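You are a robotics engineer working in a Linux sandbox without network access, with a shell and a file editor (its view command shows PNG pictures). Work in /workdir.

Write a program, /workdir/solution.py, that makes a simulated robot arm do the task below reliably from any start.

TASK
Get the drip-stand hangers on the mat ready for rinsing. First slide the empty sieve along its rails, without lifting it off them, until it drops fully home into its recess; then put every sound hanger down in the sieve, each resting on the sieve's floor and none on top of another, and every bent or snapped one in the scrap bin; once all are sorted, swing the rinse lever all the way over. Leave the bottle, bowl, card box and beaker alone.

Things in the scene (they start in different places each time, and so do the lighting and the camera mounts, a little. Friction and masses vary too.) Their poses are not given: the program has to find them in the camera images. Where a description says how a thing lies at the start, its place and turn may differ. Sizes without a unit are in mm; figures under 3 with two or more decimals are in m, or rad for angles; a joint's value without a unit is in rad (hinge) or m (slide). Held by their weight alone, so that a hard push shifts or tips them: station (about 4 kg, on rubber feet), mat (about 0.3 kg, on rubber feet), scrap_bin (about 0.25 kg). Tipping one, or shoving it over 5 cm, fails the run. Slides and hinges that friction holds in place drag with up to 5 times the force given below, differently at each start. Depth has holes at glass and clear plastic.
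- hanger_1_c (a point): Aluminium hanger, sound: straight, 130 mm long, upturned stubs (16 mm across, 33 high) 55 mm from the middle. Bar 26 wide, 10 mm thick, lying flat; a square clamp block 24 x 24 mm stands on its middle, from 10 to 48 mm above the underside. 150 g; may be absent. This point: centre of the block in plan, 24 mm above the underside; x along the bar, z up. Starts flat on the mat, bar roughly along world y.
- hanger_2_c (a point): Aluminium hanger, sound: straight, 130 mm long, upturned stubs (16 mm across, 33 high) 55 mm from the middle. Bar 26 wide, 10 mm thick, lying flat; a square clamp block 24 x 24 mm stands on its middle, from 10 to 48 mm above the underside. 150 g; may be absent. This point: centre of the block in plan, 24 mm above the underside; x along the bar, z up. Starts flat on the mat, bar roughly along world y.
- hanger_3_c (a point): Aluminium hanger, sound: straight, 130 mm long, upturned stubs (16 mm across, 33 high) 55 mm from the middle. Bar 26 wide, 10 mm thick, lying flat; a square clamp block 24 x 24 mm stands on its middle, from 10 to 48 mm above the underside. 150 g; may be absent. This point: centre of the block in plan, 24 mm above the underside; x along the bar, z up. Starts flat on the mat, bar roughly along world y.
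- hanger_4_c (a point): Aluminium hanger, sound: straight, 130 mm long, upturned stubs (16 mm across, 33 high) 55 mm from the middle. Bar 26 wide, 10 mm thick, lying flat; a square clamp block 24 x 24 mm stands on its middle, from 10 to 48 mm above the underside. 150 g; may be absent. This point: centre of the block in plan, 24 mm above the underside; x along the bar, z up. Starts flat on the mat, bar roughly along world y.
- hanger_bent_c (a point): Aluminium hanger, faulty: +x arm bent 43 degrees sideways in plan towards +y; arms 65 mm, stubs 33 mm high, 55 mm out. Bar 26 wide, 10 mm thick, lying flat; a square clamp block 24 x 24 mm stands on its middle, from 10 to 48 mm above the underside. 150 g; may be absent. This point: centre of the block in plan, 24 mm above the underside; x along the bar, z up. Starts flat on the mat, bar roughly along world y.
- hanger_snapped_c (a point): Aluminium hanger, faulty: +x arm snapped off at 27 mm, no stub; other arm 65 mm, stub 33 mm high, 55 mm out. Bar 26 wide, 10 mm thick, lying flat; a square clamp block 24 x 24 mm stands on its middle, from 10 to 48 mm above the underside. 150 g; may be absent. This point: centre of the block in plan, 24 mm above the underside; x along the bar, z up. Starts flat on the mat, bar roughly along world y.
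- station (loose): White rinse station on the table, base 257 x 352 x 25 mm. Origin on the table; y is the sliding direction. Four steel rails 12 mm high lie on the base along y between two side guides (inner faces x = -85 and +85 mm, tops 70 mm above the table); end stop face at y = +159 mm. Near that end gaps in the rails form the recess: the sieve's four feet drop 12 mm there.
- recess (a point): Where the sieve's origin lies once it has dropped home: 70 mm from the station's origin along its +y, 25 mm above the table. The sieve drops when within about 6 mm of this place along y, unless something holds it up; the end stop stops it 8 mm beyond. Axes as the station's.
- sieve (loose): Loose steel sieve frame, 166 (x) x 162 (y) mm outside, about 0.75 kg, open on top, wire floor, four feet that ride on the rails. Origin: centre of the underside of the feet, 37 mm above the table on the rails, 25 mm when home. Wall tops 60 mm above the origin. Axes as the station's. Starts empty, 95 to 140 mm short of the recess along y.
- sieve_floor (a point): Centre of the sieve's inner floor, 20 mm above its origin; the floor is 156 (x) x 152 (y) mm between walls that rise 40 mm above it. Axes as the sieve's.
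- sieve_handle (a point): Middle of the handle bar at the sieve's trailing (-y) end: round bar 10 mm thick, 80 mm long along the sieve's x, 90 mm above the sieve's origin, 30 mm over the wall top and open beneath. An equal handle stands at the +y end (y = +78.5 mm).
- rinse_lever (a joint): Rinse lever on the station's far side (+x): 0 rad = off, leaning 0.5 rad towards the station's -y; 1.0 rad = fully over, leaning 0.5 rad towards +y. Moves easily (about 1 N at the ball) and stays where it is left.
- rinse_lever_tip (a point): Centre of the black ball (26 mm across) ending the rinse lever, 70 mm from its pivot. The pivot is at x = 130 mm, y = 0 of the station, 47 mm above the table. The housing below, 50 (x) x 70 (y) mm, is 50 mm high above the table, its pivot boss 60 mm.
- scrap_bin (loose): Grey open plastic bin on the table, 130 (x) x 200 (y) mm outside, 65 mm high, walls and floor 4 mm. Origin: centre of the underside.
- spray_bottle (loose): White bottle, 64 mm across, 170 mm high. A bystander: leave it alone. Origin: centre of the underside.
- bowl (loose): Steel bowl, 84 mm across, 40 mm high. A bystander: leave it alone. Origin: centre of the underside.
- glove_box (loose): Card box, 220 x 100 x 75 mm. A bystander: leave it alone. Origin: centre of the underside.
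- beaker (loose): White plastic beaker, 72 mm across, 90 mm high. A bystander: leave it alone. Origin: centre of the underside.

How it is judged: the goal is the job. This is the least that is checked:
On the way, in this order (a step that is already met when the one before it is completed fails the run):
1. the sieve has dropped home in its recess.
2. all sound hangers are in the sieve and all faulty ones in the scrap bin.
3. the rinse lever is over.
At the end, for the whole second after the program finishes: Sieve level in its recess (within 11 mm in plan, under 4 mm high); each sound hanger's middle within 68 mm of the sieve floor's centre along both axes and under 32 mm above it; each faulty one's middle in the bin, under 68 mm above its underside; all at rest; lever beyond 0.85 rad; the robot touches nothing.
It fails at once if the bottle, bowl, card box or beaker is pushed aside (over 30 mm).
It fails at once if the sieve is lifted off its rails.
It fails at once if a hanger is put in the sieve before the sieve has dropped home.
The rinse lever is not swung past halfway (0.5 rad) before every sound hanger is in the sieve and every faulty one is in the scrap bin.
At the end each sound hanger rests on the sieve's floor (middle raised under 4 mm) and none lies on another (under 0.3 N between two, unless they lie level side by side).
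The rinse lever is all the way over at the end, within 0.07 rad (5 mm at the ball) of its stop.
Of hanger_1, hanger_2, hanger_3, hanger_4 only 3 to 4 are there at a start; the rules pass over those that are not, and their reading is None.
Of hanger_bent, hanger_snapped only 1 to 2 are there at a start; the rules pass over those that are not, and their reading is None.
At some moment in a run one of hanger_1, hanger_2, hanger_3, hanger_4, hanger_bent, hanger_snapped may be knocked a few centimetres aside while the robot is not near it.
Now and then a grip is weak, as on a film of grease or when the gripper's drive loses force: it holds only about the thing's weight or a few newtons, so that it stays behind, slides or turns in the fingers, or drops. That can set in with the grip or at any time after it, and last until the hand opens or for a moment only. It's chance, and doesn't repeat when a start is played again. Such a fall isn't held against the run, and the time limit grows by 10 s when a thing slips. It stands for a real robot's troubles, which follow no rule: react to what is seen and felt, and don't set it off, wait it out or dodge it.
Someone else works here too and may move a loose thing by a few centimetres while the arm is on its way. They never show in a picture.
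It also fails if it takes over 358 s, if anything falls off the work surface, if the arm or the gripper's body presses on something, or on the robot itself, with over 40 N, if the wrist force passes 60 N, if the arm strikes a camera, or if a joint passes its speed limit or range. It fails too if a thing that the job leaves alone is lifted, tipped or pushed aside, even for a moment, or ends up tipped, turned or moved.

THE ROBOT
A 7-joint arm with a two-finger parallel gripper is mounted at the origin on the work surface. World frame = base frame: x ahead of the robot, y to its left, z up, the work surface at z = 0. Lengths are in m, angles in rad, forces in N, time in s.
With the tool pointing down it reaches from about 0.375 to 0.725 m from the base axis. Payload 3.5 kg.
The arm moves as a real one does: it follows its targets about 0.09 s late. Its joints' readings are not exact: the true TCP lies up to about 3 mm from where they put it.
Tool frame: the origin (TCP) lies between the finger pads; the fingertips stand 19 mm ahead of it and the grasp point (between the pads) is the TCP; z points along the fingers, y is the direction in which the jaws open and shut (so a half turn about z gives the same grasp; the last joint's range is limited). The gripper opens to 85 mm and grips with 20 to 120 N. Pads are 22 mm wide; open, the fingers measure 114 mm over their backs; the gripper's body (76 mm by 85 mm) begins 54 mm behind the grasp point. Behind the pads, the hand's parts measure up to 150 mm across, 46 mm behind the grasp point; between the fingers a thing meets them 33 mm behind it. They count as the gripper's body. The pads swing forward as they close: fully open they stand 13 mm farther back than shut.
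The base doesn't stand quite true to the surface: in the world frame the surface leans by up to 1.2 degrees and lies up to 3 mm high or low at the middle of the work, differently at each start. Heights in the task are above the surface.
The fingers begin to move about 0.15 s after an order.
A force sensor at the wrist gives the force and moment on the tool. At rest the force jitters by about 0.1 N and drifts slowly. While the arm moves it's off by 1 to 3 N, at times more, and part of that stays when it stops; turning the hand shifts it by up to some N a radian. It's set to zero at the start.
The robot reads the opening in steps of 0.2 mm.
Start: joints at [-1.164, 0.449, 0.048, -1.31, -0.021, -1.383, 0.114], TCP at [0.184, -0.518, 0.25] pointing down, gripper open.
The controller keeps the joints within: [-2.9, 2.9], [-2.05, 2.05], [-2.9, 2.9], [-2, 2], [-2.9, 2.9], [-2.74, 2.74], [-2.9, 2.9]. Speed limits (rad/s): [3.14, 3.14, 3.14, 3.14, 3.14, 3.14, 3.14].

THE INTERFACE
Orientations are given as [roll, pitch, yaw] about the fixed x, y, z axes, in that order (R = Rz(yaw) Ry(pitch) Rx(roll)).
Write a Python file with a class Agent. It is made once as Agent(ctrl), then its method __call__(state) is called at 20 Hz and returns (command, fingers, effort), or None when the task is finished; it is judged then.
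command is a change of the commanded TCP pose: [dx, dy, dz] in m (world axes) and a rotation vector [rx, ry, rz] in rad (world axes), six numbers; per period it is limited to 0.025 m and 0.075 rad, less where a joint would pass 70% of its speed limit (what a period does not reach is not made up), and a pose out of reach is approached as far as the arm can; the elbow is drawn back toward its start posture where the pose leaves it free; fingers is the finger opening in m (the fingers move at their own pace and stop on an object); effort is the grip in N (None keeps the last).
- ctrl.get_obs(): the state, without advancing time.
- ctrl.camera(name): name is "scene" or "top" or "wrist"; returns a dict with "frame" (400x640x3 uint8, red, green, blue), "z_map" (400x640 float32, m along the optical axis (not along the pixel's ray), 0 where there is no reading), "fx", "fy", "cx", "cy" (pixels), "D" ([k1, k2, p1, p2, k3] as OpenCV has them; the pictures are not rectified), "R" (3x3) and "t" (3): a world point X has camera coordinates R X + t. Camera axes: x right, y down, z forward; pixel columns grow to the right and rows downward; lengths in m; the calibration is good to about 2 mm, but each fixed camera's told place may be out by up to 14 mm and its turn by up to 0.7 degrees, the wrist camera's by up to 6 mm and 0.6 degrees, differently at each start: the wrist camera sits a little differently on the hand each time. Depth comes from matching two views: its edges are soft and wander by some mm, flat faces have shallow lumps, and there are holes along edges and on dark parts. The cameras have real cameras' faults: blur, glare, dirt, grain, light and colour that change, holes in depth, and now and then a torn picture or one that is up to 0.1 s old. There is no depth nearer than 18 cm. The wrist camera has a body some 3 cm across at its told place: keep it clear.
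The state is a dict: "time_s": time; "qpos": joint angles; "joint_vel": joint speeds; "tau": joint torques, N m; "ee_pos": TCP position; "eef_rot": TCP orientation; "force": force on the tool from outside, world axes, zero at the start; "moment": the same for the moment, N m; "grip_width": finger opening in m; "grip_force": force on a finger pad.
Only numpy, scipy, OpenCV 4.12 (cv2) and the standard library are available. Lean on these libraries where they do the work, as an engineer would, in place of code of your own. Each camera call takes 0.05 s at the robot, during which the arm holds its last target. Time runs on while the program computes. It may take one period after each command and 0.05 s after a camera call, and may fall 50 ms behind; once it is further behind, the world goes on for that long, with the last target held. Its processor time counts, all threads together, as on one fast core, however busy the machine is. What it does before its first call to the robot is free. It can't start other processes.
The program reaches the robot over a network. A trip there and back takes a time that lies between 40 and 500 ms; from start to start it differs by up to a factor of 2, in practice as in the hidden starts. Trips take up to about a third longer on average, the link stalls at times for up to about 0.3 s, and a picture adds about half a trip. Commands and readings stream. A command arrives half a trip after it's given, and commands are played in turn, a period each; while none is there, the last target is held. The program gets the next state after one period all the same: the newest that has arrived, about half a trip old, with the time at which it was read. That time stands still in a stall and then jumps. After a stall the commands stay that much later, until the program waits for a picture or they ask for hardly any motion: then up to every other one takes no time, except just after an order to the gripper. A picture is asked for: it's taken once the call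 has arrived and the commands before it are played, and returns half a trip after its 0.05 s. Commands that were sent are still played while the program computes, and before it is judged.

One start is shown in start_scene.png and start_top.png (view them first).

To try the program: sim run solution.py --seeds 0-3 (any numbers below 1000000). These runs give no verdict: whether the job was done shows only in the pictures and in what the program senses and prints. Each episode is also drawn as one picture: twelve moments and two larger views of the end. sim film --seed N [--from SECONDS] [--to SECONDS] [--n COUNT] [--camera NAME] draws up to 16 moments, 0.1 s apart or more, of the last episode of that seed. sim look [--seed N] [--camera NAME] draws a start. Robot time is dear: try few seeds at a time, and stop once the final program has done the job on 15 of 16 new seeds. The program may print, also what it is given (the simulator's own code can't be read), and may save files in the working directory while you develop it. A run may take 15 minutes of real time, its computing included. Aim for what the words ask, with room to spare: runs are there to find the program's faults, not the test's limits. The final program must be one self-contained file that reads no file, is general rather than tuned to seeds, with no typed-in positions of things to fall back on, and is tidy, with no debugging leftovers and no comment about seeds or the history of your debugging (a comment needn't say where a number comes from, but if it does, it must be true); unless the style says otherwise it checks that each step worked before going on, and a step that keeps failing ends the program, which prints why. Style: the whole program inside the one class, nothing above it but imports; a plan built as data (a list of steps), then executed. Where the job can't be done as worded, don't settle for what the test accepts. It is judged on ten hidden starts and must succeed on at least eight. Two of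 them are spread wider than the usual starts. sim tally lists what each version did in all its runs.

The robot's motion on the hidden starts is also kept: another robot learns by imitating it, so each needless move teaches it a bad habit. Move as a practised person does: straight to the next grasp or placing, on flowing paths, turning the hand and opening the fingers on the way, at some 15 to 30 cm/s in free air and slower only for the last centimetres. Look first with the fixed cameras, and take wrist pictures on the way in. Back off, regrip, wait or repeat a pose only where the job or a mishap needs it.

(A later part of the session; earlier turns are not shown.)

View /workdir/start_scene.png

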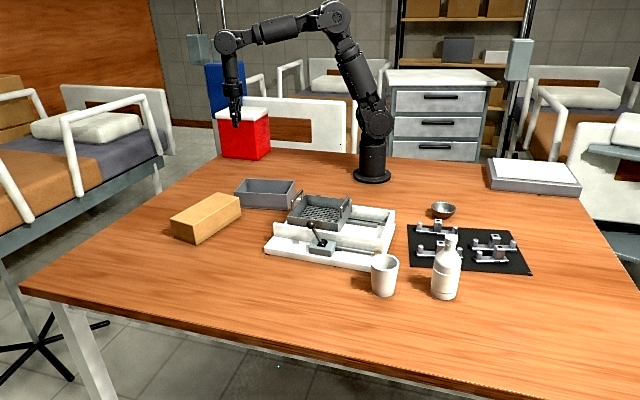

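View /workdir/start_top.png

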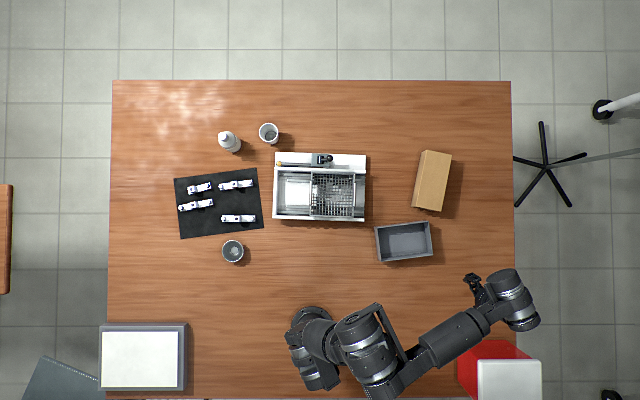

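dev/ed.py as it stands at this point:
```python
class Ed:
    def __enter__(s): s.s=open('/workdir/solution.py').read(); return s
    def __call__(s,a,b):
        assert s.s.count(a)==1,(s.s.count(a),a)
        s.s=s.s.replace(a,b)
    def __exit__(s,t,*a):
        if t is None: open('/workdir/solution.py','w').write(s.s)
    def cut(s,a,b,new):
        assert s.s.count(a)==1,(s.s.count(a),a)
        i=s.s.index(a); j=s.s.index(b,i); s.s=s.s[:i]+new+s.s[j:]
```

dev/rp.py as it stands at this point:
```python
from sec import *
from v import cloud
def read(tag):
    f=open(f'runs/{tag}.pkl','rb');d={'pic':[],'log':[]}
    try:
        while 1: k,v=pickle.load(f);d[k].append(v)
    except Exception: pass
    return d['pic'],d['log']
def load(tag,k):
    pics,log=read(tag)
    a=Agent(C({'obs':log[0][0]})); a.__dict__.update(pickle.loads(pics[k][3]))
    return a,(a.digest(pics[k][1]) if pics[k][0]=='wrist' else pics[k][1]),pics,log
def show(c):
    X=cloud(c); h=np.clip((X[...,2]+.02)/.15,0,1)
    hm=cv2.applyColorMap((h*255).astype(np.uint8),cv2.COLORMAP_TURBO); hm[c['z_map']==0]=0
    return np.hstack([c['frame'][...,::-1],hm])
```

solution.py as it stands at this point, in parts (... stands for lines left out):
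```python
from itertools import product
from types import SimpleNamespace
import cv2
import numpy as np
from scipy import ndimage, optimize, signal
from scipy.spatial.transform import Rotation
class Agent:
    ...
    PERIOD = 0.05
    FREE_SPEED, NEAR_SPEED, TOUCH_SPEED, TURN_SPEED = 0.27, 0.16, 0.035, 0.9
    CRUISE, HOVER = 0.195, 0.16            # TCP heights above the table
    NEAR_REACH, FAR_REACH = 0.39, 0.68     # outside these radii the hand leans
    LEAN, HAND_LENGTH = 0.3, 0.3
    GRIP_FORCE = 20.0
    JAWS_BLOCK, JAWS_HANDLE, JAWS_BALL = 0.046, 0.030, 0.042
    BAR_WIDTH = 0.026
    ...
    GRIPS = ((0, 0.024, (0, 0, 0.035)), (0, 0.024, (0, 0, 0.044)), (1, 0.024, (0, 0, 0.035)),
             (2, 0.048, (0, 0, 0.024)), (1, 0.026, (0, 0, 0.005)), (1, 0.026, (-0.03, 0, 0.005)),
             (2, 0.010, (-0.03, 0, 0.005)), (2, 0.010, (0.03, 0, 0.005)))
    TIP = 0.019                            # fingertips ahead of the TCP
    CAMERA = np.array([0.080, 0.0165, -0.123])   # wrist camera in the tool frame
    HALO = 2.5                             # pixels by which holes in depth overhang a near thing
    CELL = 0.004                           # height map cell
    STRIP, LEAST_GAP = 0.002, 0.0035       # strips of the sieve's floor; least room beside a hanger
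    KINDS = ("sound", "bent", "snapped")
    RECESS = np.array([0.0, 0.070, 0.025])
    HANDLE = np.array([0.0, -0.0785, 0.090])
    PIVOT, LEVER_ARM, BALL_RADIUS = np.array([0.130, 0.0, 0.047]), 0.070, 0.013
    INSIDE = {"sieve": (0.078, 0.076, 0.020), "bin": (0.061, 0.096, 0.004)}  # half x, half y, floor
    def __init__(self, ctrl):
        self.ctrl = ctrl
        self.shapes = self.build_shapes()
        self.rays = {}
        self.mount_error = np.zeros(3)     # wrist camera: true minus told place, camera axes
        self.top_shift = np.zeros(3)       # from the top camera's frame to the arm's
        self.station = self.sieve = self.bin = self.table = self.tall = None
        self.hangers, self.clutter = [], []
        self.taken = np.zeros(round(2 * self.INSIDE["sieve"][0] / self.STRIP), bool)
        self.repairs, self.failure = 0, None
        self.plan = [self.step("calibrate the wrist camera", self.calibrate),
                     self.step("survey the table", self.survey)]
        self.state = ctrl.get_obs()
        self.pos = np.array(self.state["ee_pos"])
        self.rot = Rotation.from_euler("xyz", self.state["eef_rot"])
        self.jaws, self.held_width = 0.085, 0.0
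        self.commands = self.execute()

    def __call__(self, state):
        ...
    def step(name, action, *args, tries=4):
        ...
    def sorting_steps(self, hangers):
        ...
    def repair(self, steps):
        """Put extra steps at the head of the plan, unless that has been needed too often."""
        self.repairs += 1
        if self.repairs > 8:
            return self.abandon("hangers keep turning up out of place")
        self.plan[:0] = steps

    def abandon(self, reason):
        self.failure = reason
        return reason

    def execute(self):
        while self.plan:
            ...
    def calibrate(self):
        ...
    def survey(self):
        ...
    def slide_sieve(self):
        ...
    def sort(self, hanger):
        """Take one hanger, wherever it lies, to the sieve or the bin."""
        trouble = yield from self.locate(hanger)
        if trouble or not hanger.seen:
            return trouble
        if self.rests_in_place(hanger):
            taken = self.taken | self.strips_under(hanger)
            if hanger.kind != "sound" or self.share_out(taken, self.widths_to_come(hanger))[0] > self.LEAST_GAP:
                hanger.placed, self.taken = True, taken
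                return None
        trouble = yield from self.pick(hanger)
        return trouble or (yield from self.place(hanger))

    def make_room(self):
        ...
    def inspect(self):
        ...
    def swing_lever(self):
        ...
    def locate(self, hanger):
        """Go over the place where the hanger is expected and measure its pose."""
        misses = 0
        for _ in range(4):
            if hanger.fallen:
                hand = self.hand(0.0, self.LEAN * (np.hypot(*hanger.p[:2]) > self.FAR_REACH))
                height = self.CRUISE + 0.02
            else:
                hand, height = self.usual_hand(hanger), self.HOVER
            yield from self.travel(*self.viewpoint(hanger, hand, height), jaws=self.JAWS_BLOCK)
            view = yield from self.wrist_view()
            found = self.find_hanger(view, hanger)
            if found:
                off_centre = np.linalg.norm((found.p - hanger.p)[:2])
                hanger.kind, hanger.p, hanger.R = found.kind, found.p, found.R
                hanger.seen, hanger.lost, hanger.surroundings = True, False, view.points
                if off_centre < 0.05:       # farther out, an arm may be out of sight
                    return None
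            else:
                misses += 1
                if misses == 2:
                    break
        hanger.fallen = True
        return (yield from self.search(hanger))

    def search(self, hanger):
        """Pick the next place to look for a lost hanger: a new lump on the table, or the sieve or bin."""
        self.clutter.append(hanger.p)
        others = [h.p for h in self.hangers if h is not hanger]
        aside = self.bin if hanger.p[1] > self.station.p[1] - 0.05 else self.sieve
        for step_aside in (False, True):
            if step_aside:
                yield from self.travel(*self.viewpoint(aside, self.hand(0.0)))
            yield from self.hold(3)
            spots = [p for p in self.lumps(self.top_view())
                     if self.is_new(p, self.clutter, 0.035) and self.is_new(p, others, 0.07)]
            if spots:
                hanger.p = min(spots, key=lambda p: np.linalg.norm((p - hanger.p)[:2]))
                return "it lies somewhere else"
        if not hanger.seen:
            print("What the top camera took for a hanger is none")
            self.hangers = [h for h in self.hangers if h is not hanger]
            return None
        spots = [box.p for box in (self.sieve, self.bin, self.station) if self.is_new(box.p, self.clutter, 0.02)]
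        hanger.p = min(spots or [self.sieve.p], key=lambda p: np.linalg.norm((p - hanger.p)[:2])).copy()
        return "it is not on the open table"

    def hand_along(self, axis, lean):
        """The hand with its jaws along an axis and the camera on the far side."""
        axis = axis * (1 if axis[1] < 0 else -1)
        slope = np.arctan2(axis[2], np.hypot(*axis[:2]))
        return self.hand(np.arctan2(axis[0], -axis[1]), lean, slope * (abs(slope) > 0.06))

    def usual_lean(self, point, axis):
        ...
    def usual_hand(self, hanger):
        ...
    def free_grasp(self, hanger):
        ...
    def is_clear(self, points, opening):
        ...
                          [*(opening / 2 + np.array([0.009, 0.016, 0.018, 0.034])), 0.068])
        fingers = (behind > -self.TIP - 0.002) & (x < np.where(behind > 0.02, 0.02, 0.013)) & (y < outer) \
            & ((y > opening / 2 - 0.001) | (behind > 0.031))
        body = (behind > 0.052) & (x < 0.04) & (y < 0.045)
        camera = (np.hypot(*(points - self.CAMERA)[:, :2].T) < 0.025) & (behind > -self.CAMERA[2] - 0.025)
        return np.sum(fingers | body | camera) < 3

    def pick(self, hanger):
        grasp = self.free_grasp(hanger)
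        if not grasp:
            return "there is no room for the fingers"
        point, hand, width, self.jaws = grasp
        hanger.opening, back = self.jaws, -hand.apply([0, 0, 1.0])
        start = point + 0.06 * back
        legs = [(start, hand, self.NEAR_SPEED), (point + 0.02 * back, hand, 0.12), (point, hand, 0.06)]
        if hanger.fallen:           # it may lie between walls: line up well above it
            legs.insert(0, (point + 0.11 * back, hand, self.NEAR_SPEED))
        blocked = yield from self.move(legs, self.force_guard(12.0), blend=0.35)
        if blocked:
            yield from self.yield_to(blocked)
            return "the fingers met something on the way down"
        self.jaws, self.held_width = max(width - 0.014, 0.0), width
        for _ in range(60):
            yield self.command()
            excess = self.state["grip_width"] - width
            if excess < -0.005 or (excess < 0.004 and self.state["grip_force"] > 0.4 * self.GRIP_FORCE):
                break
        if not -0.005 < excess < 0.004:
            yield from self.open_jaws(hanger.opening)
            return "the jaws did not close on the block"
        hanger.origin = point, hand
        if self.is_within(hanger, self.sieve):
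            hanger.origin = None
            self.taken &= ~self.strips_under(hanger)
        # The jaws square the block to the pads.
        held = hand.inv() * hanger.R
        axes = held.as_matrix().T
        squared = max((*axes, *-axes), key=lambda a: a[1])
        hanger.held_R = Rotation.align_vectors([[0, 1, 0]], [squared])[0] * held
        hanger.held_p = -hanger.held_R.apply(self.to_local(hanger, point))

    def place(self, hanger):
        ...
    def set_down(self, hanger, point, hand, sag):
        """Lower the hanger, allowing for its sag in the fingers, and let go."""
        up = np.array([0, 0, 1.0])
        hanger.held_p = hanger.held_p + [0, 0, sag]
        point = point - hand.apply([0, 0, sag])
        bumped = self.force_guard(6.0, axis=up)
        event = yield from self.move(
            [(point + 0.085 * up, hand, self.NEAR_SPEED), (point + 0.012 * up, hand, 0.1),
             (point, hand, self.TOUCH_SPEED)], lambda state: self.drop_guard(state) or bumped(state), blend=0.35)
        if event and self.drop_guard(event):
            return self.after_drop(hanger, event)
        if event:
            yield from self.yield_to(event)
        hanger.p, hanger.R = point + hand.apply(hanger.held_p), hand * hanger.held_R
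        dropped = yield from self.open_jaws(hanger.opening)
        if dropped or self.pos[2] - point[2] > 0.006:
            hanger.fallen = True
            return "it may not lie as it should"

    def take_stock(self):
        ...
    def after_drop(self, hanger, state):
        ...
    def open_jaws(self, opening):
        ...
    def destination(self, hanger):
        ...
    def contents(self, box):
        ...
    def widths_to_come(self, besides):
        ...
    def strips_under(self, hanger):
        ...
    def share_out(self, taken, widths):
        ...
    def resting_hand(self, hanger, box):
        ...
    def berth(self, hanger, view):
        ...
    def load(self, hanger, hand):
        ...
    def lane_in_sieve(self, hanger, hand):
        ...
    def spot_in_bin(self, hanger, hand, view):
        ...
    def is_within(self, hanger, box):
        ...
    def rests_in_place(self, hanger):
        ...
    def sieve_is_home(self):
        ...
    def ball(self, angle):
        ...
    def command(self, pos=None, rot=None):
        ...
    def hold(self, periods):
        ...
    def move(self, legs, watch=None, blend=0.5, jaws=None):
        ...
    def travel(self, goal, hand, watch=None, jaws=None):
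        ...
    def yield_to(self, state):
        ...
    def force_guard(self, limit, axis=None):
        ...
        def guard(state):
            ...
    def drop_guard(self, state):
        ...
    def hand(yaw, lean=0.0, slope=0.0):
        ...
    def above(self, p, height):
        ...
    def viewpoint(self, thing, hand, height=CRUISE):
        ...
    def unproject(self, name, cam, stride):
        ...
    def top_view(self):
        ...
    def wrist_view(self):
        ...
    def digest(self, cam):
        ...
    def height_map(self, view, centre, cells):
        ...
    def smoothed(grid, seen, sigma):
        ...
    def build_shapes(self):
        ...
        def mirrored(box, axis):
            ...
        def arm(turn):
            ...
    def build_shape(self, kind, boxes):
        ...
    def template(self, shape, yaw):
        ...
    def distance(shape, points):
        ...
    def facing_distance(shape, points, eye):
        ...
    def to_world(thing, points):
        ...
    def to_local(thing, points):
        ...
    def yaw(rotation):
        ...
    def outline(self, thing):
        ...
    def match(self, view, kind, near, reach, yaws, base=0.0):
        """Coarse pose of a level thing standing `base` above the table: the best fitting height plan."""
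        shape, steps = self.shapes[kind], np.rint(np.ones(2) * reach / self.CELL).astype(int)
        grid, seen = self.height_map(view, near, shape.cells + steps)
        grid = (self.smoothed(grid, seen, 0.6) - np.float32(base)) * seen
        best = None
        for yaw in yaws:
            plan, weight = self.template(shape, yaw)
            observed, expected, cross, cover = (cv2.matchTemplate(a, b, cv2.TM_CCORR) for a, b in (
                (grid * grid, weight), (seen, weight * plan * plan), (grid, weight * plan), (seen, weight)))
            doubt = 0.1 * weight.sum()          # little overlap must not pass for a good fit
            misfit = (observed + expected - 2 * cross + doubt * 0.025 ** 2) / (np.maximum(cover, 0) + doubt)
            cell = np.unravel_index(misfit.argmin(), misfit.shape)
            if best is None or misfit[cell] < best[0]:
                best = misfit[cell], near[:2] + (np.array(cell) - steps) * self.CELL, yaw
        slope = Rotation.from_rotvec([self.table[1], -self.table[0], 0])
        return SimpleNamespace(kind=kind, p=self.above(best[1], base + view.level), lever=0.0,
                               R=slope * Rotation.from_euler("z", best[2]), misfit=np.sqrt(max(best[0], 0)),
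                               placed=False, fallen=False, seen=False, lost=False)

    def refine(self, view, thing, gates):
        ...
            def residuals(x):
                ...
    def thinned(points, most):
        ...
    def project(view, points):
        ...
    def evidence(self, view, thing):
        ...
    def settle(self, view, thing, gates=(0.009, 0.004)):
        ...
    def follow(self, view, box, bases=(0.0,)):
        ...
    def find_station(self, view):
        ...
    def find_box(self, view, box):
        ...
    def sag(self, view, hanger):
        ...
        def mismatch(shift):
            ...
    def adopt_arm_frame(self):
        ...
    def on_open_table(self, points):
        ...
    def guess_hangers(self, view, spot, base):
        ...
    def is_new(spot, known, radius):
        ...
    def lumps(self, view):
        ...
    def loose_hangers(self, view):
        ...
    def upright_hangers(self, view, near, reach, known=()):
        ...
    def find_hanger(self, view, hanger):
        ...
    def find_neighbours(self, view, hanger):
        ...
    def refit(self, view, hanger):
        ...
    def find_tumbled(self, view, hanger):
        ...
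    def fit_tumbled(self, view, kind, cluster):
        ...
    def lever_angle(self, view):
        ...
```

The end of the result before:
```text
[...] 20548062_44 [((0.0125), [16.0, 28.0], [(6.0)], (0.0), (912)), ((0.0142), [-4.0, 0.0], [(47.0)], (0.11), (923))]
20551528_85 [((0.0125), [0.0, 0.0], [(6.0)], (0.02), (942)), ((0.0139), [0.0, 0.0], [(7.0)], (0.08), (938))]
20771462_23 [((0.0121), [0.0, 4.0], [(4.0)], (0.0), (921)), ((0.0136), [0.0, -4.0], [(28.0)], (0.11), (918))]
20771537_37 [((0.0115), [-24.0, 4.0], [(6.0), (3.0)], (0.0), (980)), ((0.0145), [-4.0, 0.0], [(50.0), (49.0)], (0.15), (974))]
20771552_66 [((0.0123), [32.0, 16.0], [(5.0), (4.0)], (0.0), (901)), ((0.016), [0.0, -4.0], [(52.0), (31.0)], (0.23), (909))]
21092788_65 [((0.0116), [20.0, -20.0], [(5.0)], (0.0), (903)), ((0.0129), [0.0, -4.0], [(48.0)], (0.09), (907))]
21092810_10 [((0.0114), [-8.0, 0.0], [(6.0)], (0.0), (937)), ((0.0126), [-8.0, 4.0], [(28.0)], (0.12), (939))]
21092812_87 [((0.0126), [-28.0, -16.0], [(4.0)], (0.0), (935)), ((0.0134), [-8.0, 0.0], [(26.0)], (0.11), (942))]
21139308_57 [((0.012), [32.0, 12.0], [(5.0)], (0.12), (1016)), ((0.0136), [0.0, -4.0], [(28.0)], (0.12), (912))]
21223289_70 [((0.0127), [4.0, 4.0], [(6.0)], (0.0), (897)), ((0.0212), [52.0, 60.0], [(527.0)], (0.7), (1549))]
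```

```bash
cd /workdir/dev && python3 - <<'E'
from ed import Ed
with Ed() as rep:
    rep("""        self.station = self.sieve""","""        self.top_station = None            # the station in the top camera's frame, until that shift is known
        self.station = self.sieve""")
E
rm runs/19* runs/204*; python3 mk.py drop.txt; cd ..; sim run dev/logged.py --seeds 21,25,26
```

```text
seed 21: ran (87.03 s, 2.98 s of it while the program computed)
  peaks (forces smoothed over 0.04 s; joint_speed as a share of its limit): {'wrist_N': 7.49, 'joint_speed': 0.29}; upsets: ['hanger_1 knocked at 36.3 s']
  printed:
    tag 21525979_39
    DROP at [0.413 0.2   0.195] 16.6
    17.4 s, sort a hanger: it slipped from the fingers
    SAG 0.0057 26.2
    DROP at [0.543 0.146 0.194] 47.6
    48.4 s, sort a hanger: it slipped from the fingers
    DROP at [0.443 0.312 0.188] 66.4
    67.2 s, sort a hanger: it slipped from the fingers
    lever 1.0064426950813492
    Sieve home, hangers sorted, lever over.
    ['so', 'be', 'so', 'so']
seed 25: ran (63.45 s, 8.72 s of it while the program computed)
  peaks (forces smoothed over 0.04 s; joint_speed as a share of its limit): {'wrist_N': 5.28, 'joint_speed': 0.33}
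  printed:
    tag 21525822_15
    DROP at [0.511 0.197 0.192] 16.5
    17.4 s, sort a hanger: it slipped from the fingers
    24.8 s, sort a hanger: it is not on the open table
    33.2 s, sort a hanger: it is not on the open table
    40.8 s, sort a hanger: it is not on the open table
    46.1 s, sort a hanger: it is not on the open table
    53.1 s, sort a hanger: it is not on the open table
    61.4 s, sort a hanger: it is not on the open table
    Giving up: could not sort a hanger: it is not on the open table
    ['so', 'so', 'sn', 'so', 'be']
seed 26: ran (76.53 s, 4.14 s of it while the program computed)
  peaks (forces smoothed over 0.04 s; joint_speed as a share of its limit): {'wrist_N': 11.07, 'joint_speed': 0.34}; upsets: ['hanger_2 knocked at 49.0 s']
  printed:
    tag 21526118_29
    DROP at [ 0.461 -0.053  0.193] 15.9
    16.7 s, sort a hanger: it slipped from the fingers
    DROP at [0.539 0.152 0.192] 46.2
    47.0 s, sort a hanger: it slipped from the fingers
    DROP at [ 0.452 -0.064  0.193] 63.8
    65.2 s, sort a hanger: it slipped from the fingers
    lever 0.994396451818643
    Sieve home, hangers sorted, lever over.
    ['so', 'so', 'sn', 'so']
seed 21 drawn, picture: /workdir/pics/film_47_21.png
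seed 25 drawn, picture: /workdir/pics/film_47_25.png
seed 26 drawn, picture: /workdir/pics/film_47_26.png
3 run
```

View /workdir/pics/film_47_25.png

```bash
cd /workdir/dev && cut -c1-170 runs/21525822_15.txt | head -90; python3 - <<'E'
from rp import *
pics,log=read('21525822_15')
print([(i,p[0],round(p[2],1)) for i,p in enumerate(pics)])
ks=[i for i,p in enumerate(pics) if p[2]>17.4][:5]
cv2.imwrite('/tmp/a.png',np.vstack([show(pics[k][1]) for k in ks]))
E
```

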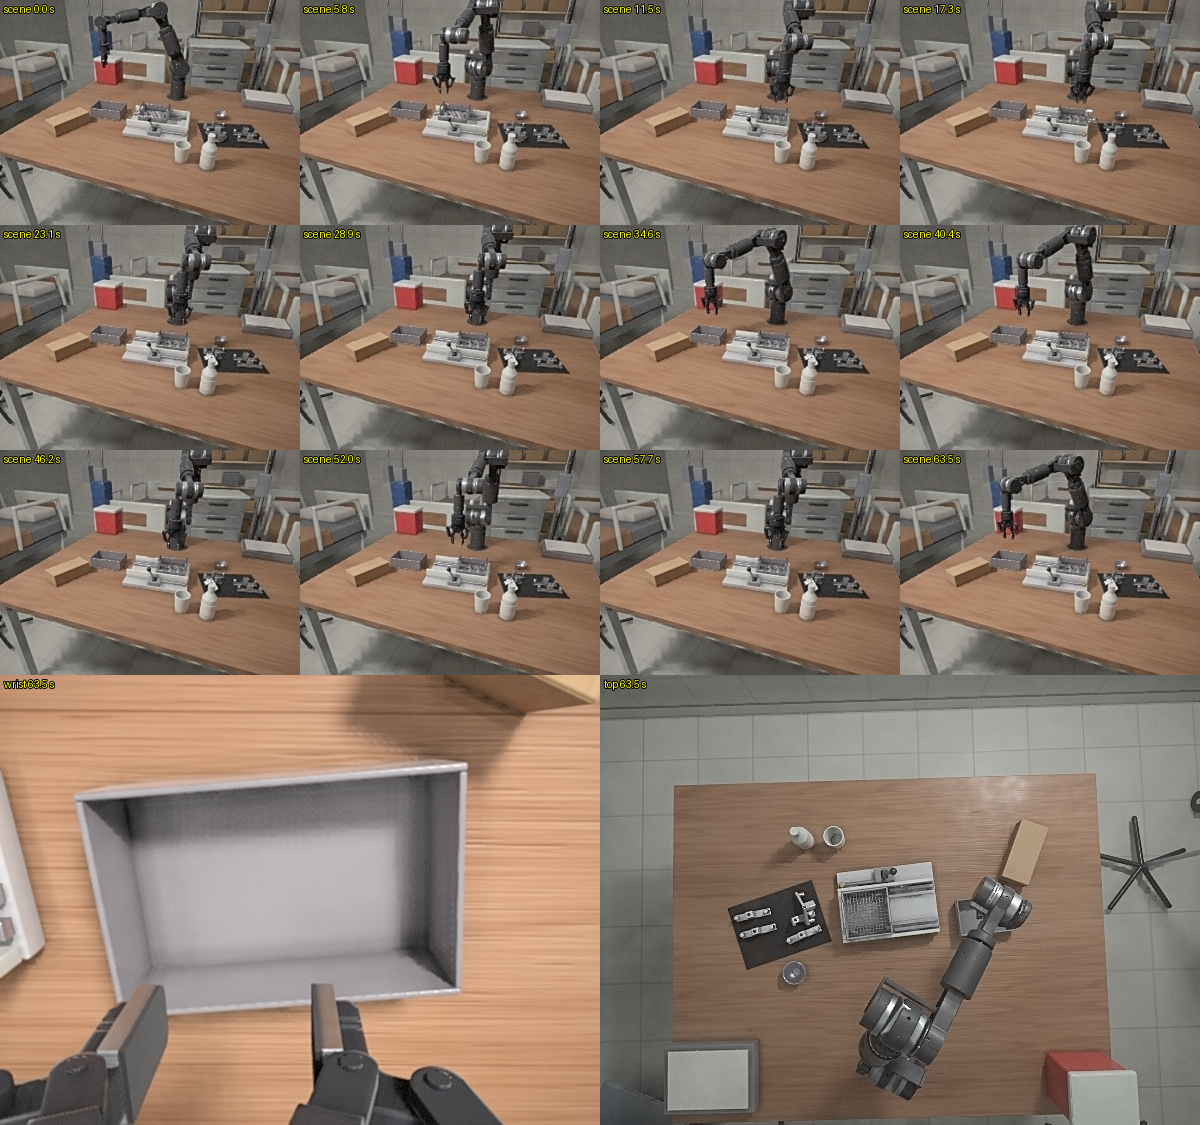

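```text
0.5 mount [ 0.0033 -0.0052  0.0005] ['sound [382.  304.    1.1] [  1.5  -0.  112. ]', 'sound [402.  468.   -0.9] [  1.4   0.2 104. ]', 'snapped [ 4.34e+02  3.24e+02 -3.00
5.1   fit 2 sieve [476.9 -32.2  36.3] [0.3 0.9 5.8] 0.23 0.17 [ 7.7  7.1 -2.8]
5.1   fit 2 sieve [483.9 -31.1  36.2] [0.3 0.9 4.9] 0.48 0.0 [14.8  7.4 -2.7]
5.1   fit 2 station [ 4.815e+02 -3.000e+00 -1.000e-01] [0.6 0.7 4.7] 0.17 0.0 [  0.6  28.  -36.4]
5.1 station True [ -0.4 -27.8  36.6]
10.6   fit 3 sieve [471.8  71.3  32.1] [0.3 0.2 5.3] 0.21 0.51 [-3.5  3.2 -5.2]
10.6   fit 3 sieve [471.6  71.3  22.5] [0.4 0.8 5.3] 0.75 0.02 [ -3.6   3.3 -14.8]
10.6   fit 3 station [478.2  -2.7  -2.8] [0.5 0.8 5.1] 0.32 0.0 [  0.1 -74.5 -24.7]
10.6 station True [-0.4 74.5 24.7]
13.0   fit 4 bent [529.4 348.4  -2.1] [  0.4  -1.1 113.9] 0.86 0.04 [ 83.6 270.3 -25.4]
13.0   fit 4 snapped [528.4 346.7  -2.1] [ -0.4   1.  -25.1] 0.77 0.12 [ 82.5 268.8 -25.3]
13.0 grasp (array([0.5298, 0.3479, 0.0329]), array([180.,   0.,  24.]), (0.024, 0.046))
15.2 berth [ 34.2 -16.3  39. ] [180.  -0.   4.] 0.013 ..............................................................................
19.1   fit 5 sieve [471.3  71.3  22.1] [0.4 0.8 5.2] 0.81 0.0 [-0.3  0.  -0.4]
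19.1   fit 5 station [ 4.781e+02 -4.000e-01 -3.400e+00] [0.4 0.7 5. ] 0.29 0.0 [  0.6 -72.2 -25.1]
19.1 station True [-0.9 72.2 25. ]
19.1   fit 5 bent [499.1  95.8 194.9] [  0.4  -1.1 113.9] 0.0 0.73 [ 27.7  22.9 173. ]
19.1   fit 5 sound [551.3  98.1  24.3] [-1.7  0.4 -0.1] 0.22 0.42 [82.1 19.4  3.2]
19.1   fit 5 bent [551.7  98.   24.5] [-0.3  0.5  0.6] 0.24 0.46 [82.5 19.2  3.4]
19.1   fit 5 snapped [559.7  98.4  24.2] [-0.9  0.2 -0.4] 0.24 0.48 [90.5 18.9  3.1]
19.1   fit 5 bent [480.2 277.5  27.5] [-117.6  -20.5    0.9] 0.23 0.43 [ 27.6 204.5   4.5]
19.1   fit 5 bent [463.3 270.7  10.3] [ 126.1   28.5 -177.5] 0.26 0.41 [ 10.5 199.1 -13. ]
19.1   fit 5 bent [473.3 278.8  27.6] [-109.4  -19.6   -4.4] 0.2 0.37 [ 20.9 206.5   4.4]
19.1   fit 5 bent [465.7 270.1  14.9] [ 136.9   26.7 -173.8] 0.24 0.41 [ 12.7 198.4  -8.3]
19.1   fit 5 bent [479.4 282.7  28.8] [-151.4  -19.3    9. ] 0.21 0.4 [ 27.3 209.8   5.7]
19.1   fit 5 bent [467.5 264.1  14.3] [ 154.3   17.1 -173. ] 0.24 0.49 [ 14.  192.3  -8.9]
19.1   fit 5 bent [467.2 277.3  25.6] [-103.7  -18.6   -7.7] 0.23 0.37 [ 14.8 205.5   2.4]
19.1   fit 5 bent [483.9 275.   25.8] [-107.9  -21.1   -3.8] 0.22 0.37 [ 31.2 201.7   2.8]
19.1   fit 5 bent [587.7 133.2  35.2] [-176.2   -0.8  -60.2] 0.38 0.4 [121.4  51.1  14.3]
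19.1   fit 5 bent [567.5 117.8  35.2] [-177.6   -1.4  111.9] 0.38 0.4 [99.9 37.6 14.2]
19.1   fit 5 bent [569.1 122.4  37.3] [-167.8   -4.3  110.3] 0.4 0.4 [101.9  42.   16.3]
19.1   fit 5 bent [594.7 114.8  33.7] [177.2   1.8 -64. ] 0.4 0.36 [126.8  32.1  13.1]
19.1   fit 5 bent [570.  109.5  20.2] [129.7  21.2 112. ] 0.36 0.13 [101.9  28.9  -0.8]
19.1   fit 5 bent [592.7 122.   34.3] [179.4   1.1 -62.6] 0.41 0.36 [125.4  39.4  13.6]
19.1   fit 5 bent [571.3  99.9  20.6] [130.1  22.8 113.4] 0.38 0.11 [102.3  19.3  -0.3]
19.1   fit 5 bent [569.1 114.1  19.3] [128.6  21.3 112. ] 0.37 0.11 [101.4  33.7  -1.6]
20.9   fit 6 sieve [471.4  71.3  22. ] [0.3 0.7 5.3] 0.8 0.01 [ 0.2 -0.  -0.1]
20.9   fit 6 station [478.2  -1.7  -3.3] [0.5 0.8 5. ] 0.3 0.0 [  0.4 -73.5 -24.9]
20.9 station True [-0.8 73.6 24.7]
20.9   fit 6 bent [499.1  95.8 194.9] [  0.4  -1.1 113.9] 0.0 0.69 [ 27.8  22.8 173.1]
20.9   fit 6 sound [551.3 107.   24.6] [-0.4  0.7  1.8] 0.24 0.42 [82.8 28.2  3.5]
20.9   fit 6 bent [551.3 105.4  25.4] [-1.   0.9 -3.6] 0.31 0.48 [82.6 26.7  4.2]
20.9   fit 6 snapped [558.5 107.2  24.3] [-0.3 -0.2  2. ] 0.24 0.49 [90.  27.7  3.2]
20.9   fit 6 bent [478.1 278.2  28.1] [-118.4  -19.8   -2.7] 0.21 0.43 [ 25.6 205.4   5.2]
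20.9   fit 6 bent [463.4 270.6  14.4] [ 134.7   26.7 -174.3] 0.22 0.42 [ 10.4 199.1  -8.6]
20.9   fit 6 bent [471.8 286.3  32.2] [-121.4  -20.4  178.3] 0.2 0.66 [ 20.  214.1   9.2]
20.9   fit 6 bent [465.8 278.4  34.3] [-148.6   -7.6 -172. ] 0.2 0.55 [ 13.2 206.7  11.2]
20.9   fit 6 bent [467.7 261.7  12.2] [ 153.4   16.2 -173.8] 0.22 0.53 [ 13.8 189.8 -10.7]
20.9   fit 6 bent [509.5 287.   28.1] [143.   -2.7  -6.4] 0.21 0.75 [ 57.6 211.3   5.6]
20.9   fit 6 bent [469.9 269.   14.6] [ 135.7   27.4 -174. ] 0.2 0.42 [ 16.7 196.9  -8.4]
20.9   fit 6 bent [456.  269.2   9.3] [ 131.9   26.6 -176. ] 0.31 0.33 [  3.  198.4 -13.8]
20.9   fit 6 bent [595.9 109.9  32.2] [171.3   4.  -64.6] 0.43 0.34 [127.4  27.   11.6]
20.9   fit 6 bent [567.9 106.4  33.7] [176.5   0.5 114.3] 0.4 0.39 [99.1 26.1 12.7]
20.9   fit 6 bent [570.1 105.6  20.2] [129.6  21.1 111.7] 0.36 0.15 [101.5  25.1  -0.8]
20.9   fit 6 bent [569.1 108.1  38.5] [-165.    -5.5  112. ] 0.42 0.4 [100.5  27.7  17.5]
20.9   fit 6 bent [570.3 106.3  20.2] [129.4  21.2 112. ] 0.37 0.14 [101.7  25.8  -0.7]
20.9   fit 6 bent [595.7 110.5  18. ] [126.3  16.2 -74.3] 0.39 0.2 [127.4  27.6  -2.6]
20.9   fit 6 bent [571.6  97.3  20.9] [129.   23.1 113.2] 0.37 0.14 [102.1  16.6  -0. ]
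20.9   fit 6 bent [568.8 114.9  19.1] [127.8  21.8 111.5] 0.36 0.14 [101.   34.4  -1.9]
28.1   fit 9 sieve [471.7  71.3  22.5] [0.3 0.8 5.4] 0.79 0.03 [ 0.2 -0.1  0.5]
28.1   fit 9 station [478.5   0.6  -2.8] [0.4 0.7 4.9] 0.31 0.0 [  0.5 -71.2 -24.9]
28.1 station True [-1.  71.2 24.8]
28.1   fit 9 bent [470.   71.9  31.7] [  0.3  -0.8 113.3] 0.21 0.73 [-1.7  0.8  9.2]
29.6   fit 10 sieve [471.6  71.3  22.5] [0.3 0.7 5.3] 0.79 0.03 [-0.   0.1  0. ]
29.6   fit 10 station [478.7   1.   -2.8] [0.4 0.7 4.7] 0.31 0.0 [  0.9 -70.8 -24.8]
29.6 station True [-1.6 70.8 24.7]
29.6   fit 10 bent [472.   71.9  31.4] [  0.8  -0.7 113.2] 0.24 0.72 [0.3 0.6 8.9]
36.4   fit 13 sieve [472.5  71.6  23.3] [0.4 0.7 5.4] 0.73 0.0 [0.8 0.2 0.8]
36.4   fit 13 station [479.7  -0.7  -2. ] [0.4 0.8 4.8] 0.37 0.0 [  0.8 -72.8 -24.7]
36.4 station True [-1.6 72.8 24.7]
36.4   fit 13 bent [ 4.832e+02 -3.000e-01 -2.300e+00] [  0.2  -2.7 109.9] 0.04 0.1 [  4.2 -72.8 -25. ]
37.7   fit 14 sieve [472.4  71.7  23.4] [0.4 0.8 5.4] 0.71 0.02 [-0.   0.1  0.1]
37.7   fit 14 station [479.8  -2.   -2. ] [0.4 0.8 4.8] 0.37 0.0 [  0.8 -74.2 -24.9]
37.7 station True [-1.6 74.2 24.9]
37.7   fit 14 bent [481.   -2.1  -5. ] [  5.5  -0.2 109.8] 0.04 0.1 [  2.  -74.4 -27.8]
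37.7   fit 14 sound [554.4  87.6  20.9] [  0.9  -8.3 168.3] 0.2 0.22 [83.2  8.1 -1.4]
37.7   fit 14 bent [553.1  89.7  21.2] [   0.8   -7.4 -171.2] 0.24 0.2 [82.1 10.4 -1.1]
37.7   fit 14 snapped [552.8  88.1  21.4] [1.8 8.6 1.1] 0.39 0.27 [81.6  8.8 -0.9]
42.6   fit 17 bin [ 4.547e+02 -3.519e+02 -4.000e-01] [0.5 0.5 4.3] 0.95 0.01 [ -57.  -420.2  -21.8]
42.6   fit 17 bent [ 439.3 -339.     7.6] [  1.2  -1.9 133.1] 0.11 0.79 [ -71.2 -405.9  -14.1]
43.3   fit 18 bin [ 4.547e+02 -3.520e+02 -4.000e-01] [0.4 0.5 4.4] 0.96 0.01 [ -57.  -420.3  -21.9]
43.3   fit 18 bent [ 441.7 -359.9    6.3] [-1.000e-01 -4.300e+00  1.112e+02] 0.03 0.93 [ -70.8 -426.9  -15.2]
48.0   fit 21 sieve [471.6  71.3  22.5] [0.4 0.8 5.3] 0.79 0.02 [-0.8 -0.3 -0.9]
48.0   fit 21 station [478.6   1.6  -2.8] [0.4 0.7 4.8] 0.32 0.0 [  0.8 -70.2 -24.8]
48.0 station True [-1.4 70.2 24.8]
48.0   fit 21 bent [472.7  71.4  31.4] [  1.1  -0.4 114.5] 0.23 0.75 [1.  0.1 8.9]
49.5   fit 22 sieve [471.5  71.4  22.5] [0.4 0.8 5.4] 0.78 0.03 [-0.1  0.1 -0. ]
49.5   fit 22 station [478.6   2.1  -2.7] [0.4 0.8 4.7] 0.32 0.0 [  0.9 -69.8 -24.7]
49.5 station True [-1.7 69.8 24.7]
49.5   fit 22 bent [473.6  72.2  31.5] [ 1.000e-01 -1.000e+00  1.132e+02] 0.21 0.76 [2.  0.7 9. ]
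[(0, 'wrist', 0.0), (1, 'top', 0.5), (2, 'wrist', 4.5), (3, 'wrist', 9.9), (4, 'wrist', 12.4), (5, 'wrist', 18.6), (6, 'wrist', 20.5), (7, 'top', 22.0), (8, 'top', 24.8), (9, 'wrist', 27.6), (10, 'wrist', 29.0), (11, 'top', 30.5), (12, 'top', 33.2), (13, 'wrist', 35.8), (14, 'wrist', 37.2), (15, 'top', 38.3), (16, 'top', 40.8), (17, 'wrist', 42.0), (18, 'wrist', 42.8), (19, 'top', 43.4), (20, 'top', 46.1), (21, 'wrist', 47.4), (22, 'wrist', 48.9), (23, 'top', 50.3), (24, 'top', 53.1), (25, 'wrist', 55.9)]
```

View /tmp/a.png

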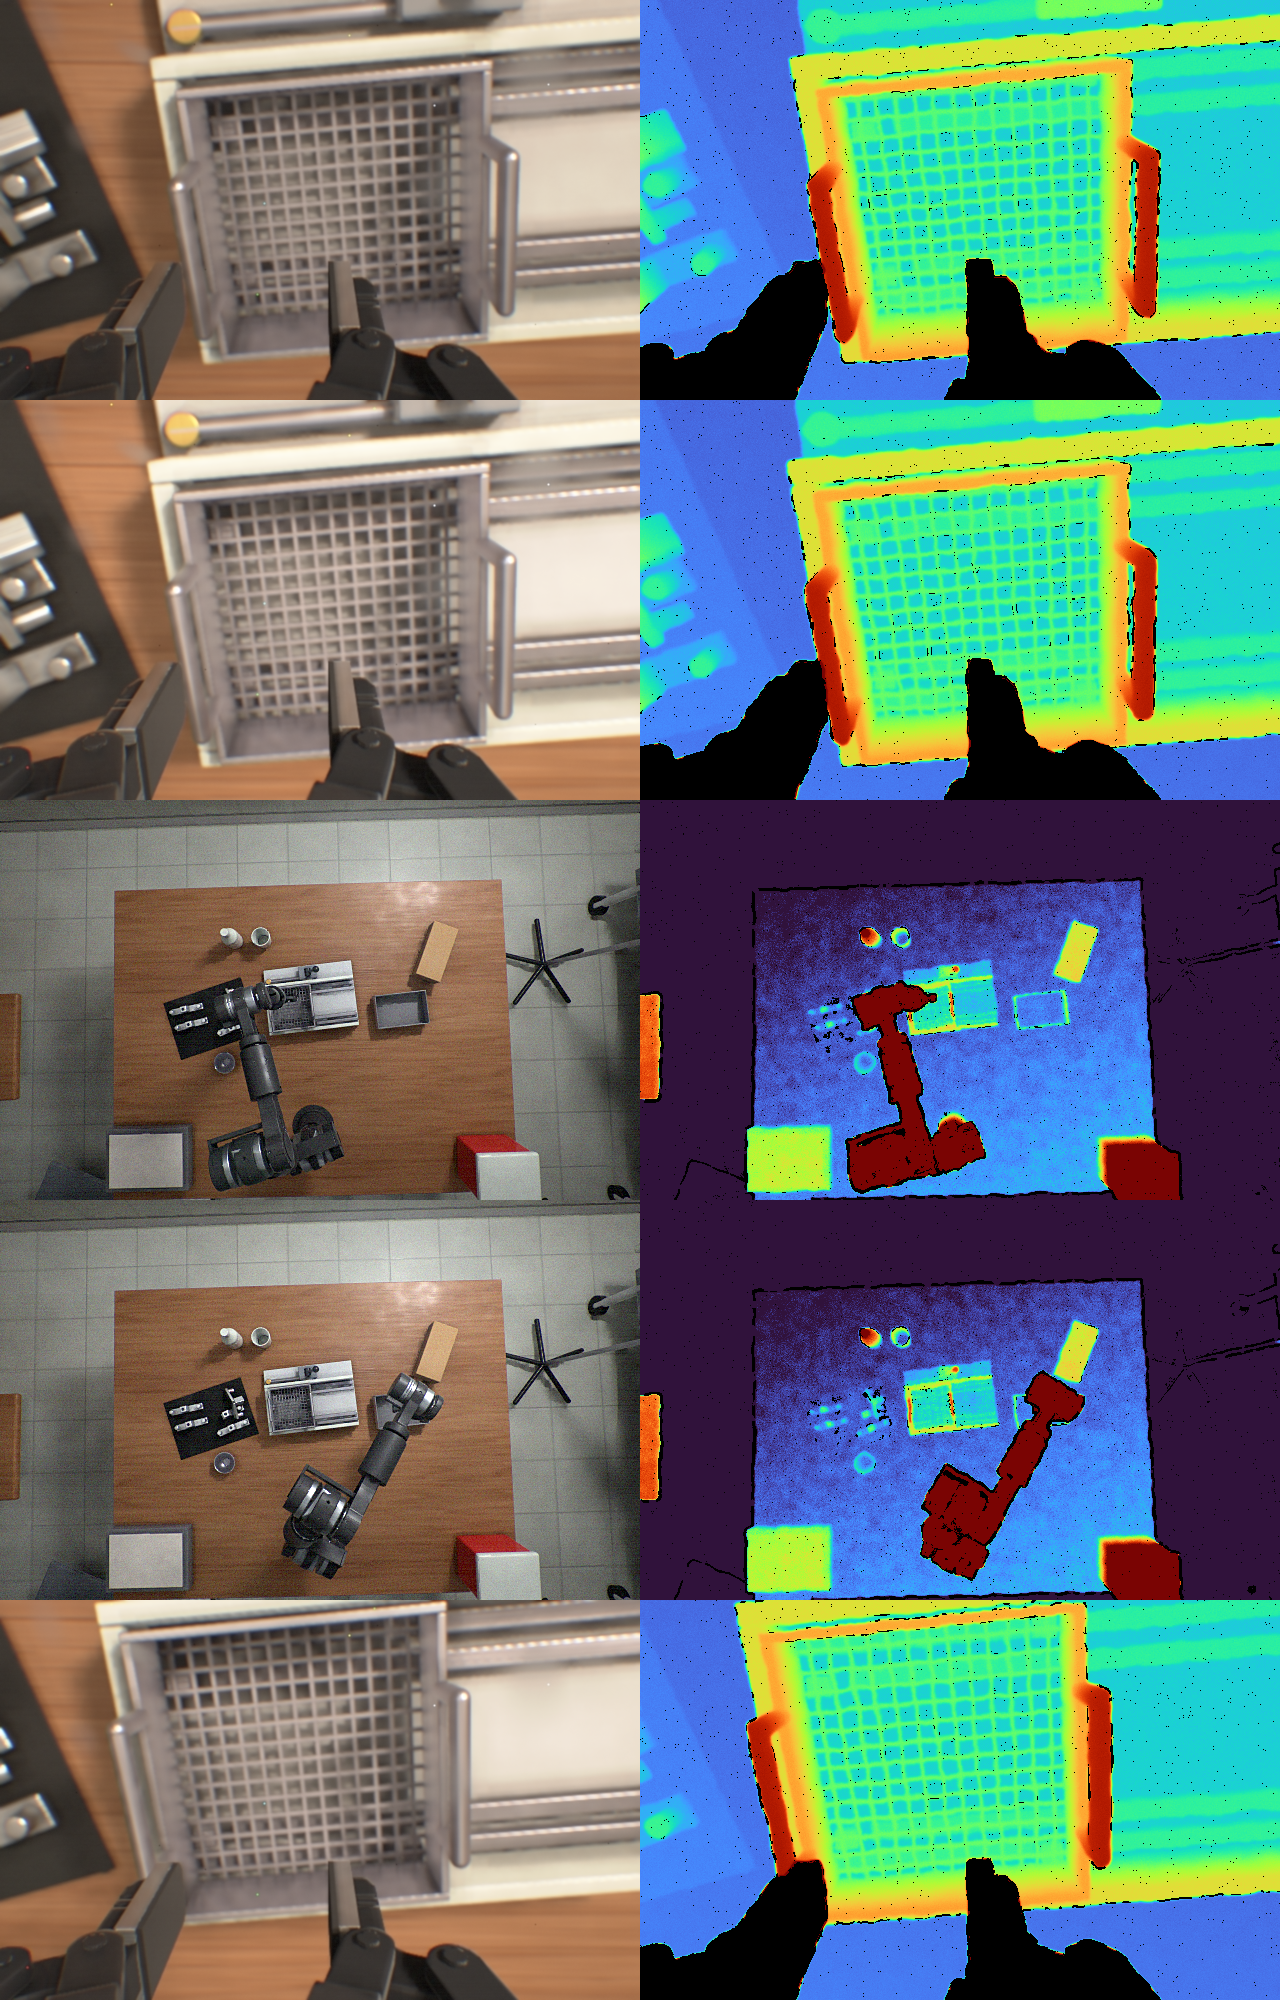

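```bash
cd /workdir/dev && python3 - <<'E'
from ed import Ed
with Ed() as rep:
    rep("""    def abandon(self, reason):""",'''    def put_off(self, hanger, reason):
        """Sort the rest first, as they may hide or crowd this hanger; if none is left, give the reason back."""
        waiting = [i for i, step in enumerate(self.plan) if step.action == self.sort]
        if hanger.put_off or not waiting:
            return reason
        print(f"Leaving a hanger for later: {reason}")
        hanger.put_off, hanger.searched = True, []
        self.plan.insert(waiting[-1] + 1, self.step("sort a hanger", self.sort, hanger, tries=7))

    def abandon(self, reason):''')
    rep("""        if trouble or not hanger.seen:
            return trouble
""","""        if trouble or hanger.lost:
            return trouble
""")
    rep("""        trouble = yield from self.pick(hanger)
        return""","""        grasp = self.free_grasp(hanger)
        if not grasp:
            return self.put_off(hanger, "there is no room for the fingers")
        trouble = yield from self.pick(hanger, grasp)
        return""")
    rep("""    def pick(self, hanger):
        grasp = self.free_grasp(hanger)
        if not grasp:
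            return "there is no room for the fingers"
""","""    def pick(self, hanger, grasp):
""")
    rep("""                hanger.seen, hanger.lost, hanger.surroundings = True, False, view.points
""","""                hanger.seen, hanger.lost, hanger.searched, hanger.surroundings = True, False, [], view.points
""")
    rep("""        hanger.fallen = True
        return (yield from self.search""","""        hanger.fallen = hanger.lost = True
        return (yield from self.search""")
    rep.cut("""        self.clutter.append(hanger.p)""","""    def hand_along""",'''        hanger.searched.append(hanger.p)
        others = [h for h in self.hangers if not h.lost]
        aside = self.bin if hanger.p[1] > self.station.p[1] - 0.05 else self.sieve
        for step_aside in (False, True):
            if step_aside:
                yield from self.travel(*self.viewpoint(aside, self.hand(0.0)))
            yield from self.hold(3)
            spots = [p for p in self.lumps(self.top_view())
                     if self.is_new(p, self.clutter + hanger.searched, 0.035)
                     and all(self.is_new(p, self.to_world(h, self.shapes[h.kind].skin[::8]), 0.018) for h in others)]
            if spots:
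                hanger.p = min(spots, key=lambda p: np.linalg.norm((p - hanger.p)[:2]))
                return "it lies somewhere else"
        if not hanger.seen:
            print("What the top camera took for a hanger is none")
            self.clutter += hanger.searched
            self.hangers = [h for h in self.hangers if h is not hanger]
            return None
        spots = [box.p for box in (self.sieve, self.bin, self.station) if self.is_new(box.p, hanger.searched, 0.02)]
        hanger.p = min(spots or [self.sieve.p], key=lambda p: np.linalg.norm((p - hanger.p)[:2])).copy()
        return self.put_off(hanger, "it is not on the open table")

''')
    rep("""placed=False, fallen=False, seen=False, lost=False)""","""placed=False, fallen=False, seen=False, lost=False, put_off=False, searched=[])""")
E
grep -n -A32 "def search" ../solution.py; grep -n "\.lost" ../solution.py
cat > t10.py <<'E'
from rp import *
from types import SimpleNamespace
a,c,pics,log=load('21525822_15',8)
a.ctrl=SimpleNamespace(camera=lambda n:c)
others=[h for h in a.hangers if h.kind!='bent']
print([(h.kind,h.p.round(3),h.lost) for h in a.hangers])
for p in a.lumps(a.top_view()):
    print(p.round(3),a.is_new(p,a.clutter,.035),min(np.linalg.norm((a.to_world(h,a.shapes[h.kind].skin[::8])-p)[:,:2],axis=1).min() for h in others).round(3))
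E
python3 t10.py
```

```text
292:    def search(self, hanger):
293-        """Pick the next place to look for a lost hanger: a new lump on the table, or the sieve or bin."""
294-        hanger.searched.append(hanger.p)
295-        others = [h for h in self.hangers if not h.lost]
296-        aside = self.bin if hanger.p[1] > self.station.p[1] - 0.05 else self.sieve
297-        for step_aside in (False, True):
298-            if step_aside:
299-                yield from self.travel(*self.viewpoint(aside, self.hand(0.0)))
300-            yield from self.hold(3)
301-            spots = [p for p in self.lumps(self.top_view())
302-                     if self.is_new(p, self.clutter + hanger.searched, 0.035)
303-                     and all(self.is_new(p, self.to_world(h, self.shapes[h.kind].skin[::8]), 0.018) for h in others)]
304-            if spots:
305-                hanger.p = min(spots, key=lambda p: np.linalg.norm((p - hanger.p)[:2]))
306-                return "it lies somewhere else"
307-        if not hanger.seen:
308-            print("What the top camera took for a hanger is none")
309-            self.clutter += hanger.searched
310-            self.hangers = [h for h in self.hangers if h is not hanger]
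311-            return None
312-        spots = [box.p for box in (self.sieve, self.bin, self.station) if self.is_new(box.p, hanger.searched, 0.02)]
313-        hanger.p = min(spots or [self.sieve.p], key=lambda p: np.linalg.norm((p - hanger.p)[:2])).copy()
314-        return self.put_off(hanger, "it is not on the open table")
315-
316-    def hand_along(self, axis, lean):
317-        """The hand with its jaws along an axis and the camera on the far side."""
318-        axis = axis * (1 if axis[1] < 0 else -1)
319-        slope = np.arctan2(axis[2], np.hypot(*axis[:2]))
320-        return self.hand(np.arctan2(axis[0], -axis[1]), lean, slope * (abs(slope) > 0.06))
321-
322-    def usual_lean(self, point, axis):
323-        """The least lean that reaches the point and keeps the wrist camera off tall things."""
324-        radius = np.hypot(*point[:2])
200:        if trouble or hanger.lost:
228:        redo = [h for h in self.contents(self.sieve) if h.lost or not self.rests_in_place(h)]
282:                hanger.seen, hanger.lost, hanger.searched, hanger.surroundings = True, False, [], view.points
289:        hanger.fallen = hanger.lost = True
295:        others = [h for h in self.hangers if not h.lost]
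474:            hanger.lost = self.refit(view, hanger).score < 0.4
476:            found = hanger.lost and self.find_hanger(view, hanger)
478:                hanger.p, hanger.R, hanger.lost = found.p, found.R, False
1136:        others = [h.p for h in self.hangers if h is not hanger and not h.lost]
1150:                other.lost = self.refit(view, other).refuted > 0.25
1161:        others = [h for h in self.hangers if h is not hanger and not h.lost]
[('sound', array([ 0.398,  0.309, -0.001]), False), ('sound', array([ 0.418,  0.473, -0.003]), False), ('snapped', array([ 0.45 ,  0.329, -0.002]), False), ('sound', array([ 0.474,  0.497, -0.005]), False), ('bent', array([0.499, 0.096, 0.195]), False)]
[0.226 0.348 0.032] False 0.137
[0.378 0.36  0.024] True 0.006
[0.398 0.308 0.044] True 0.002
[0.402 0.524 0.021] True 0.002
[0.414 0.472 0.041] True 0.005
[0.418 0.256 0.023] True 0.004
[0.43  0.42  0.022] True 0.004
[0.45  0.332 0.043] True 0.003
[0.462 0.552 0.016] True 0.006
[0.474 0.496 0.04 ] True 0.002
[0.486 0.444 0.019] True 0.004
[0.502 0.296 0.043] True 0.016
[0.726 0.164 0.049] False 0.266
```

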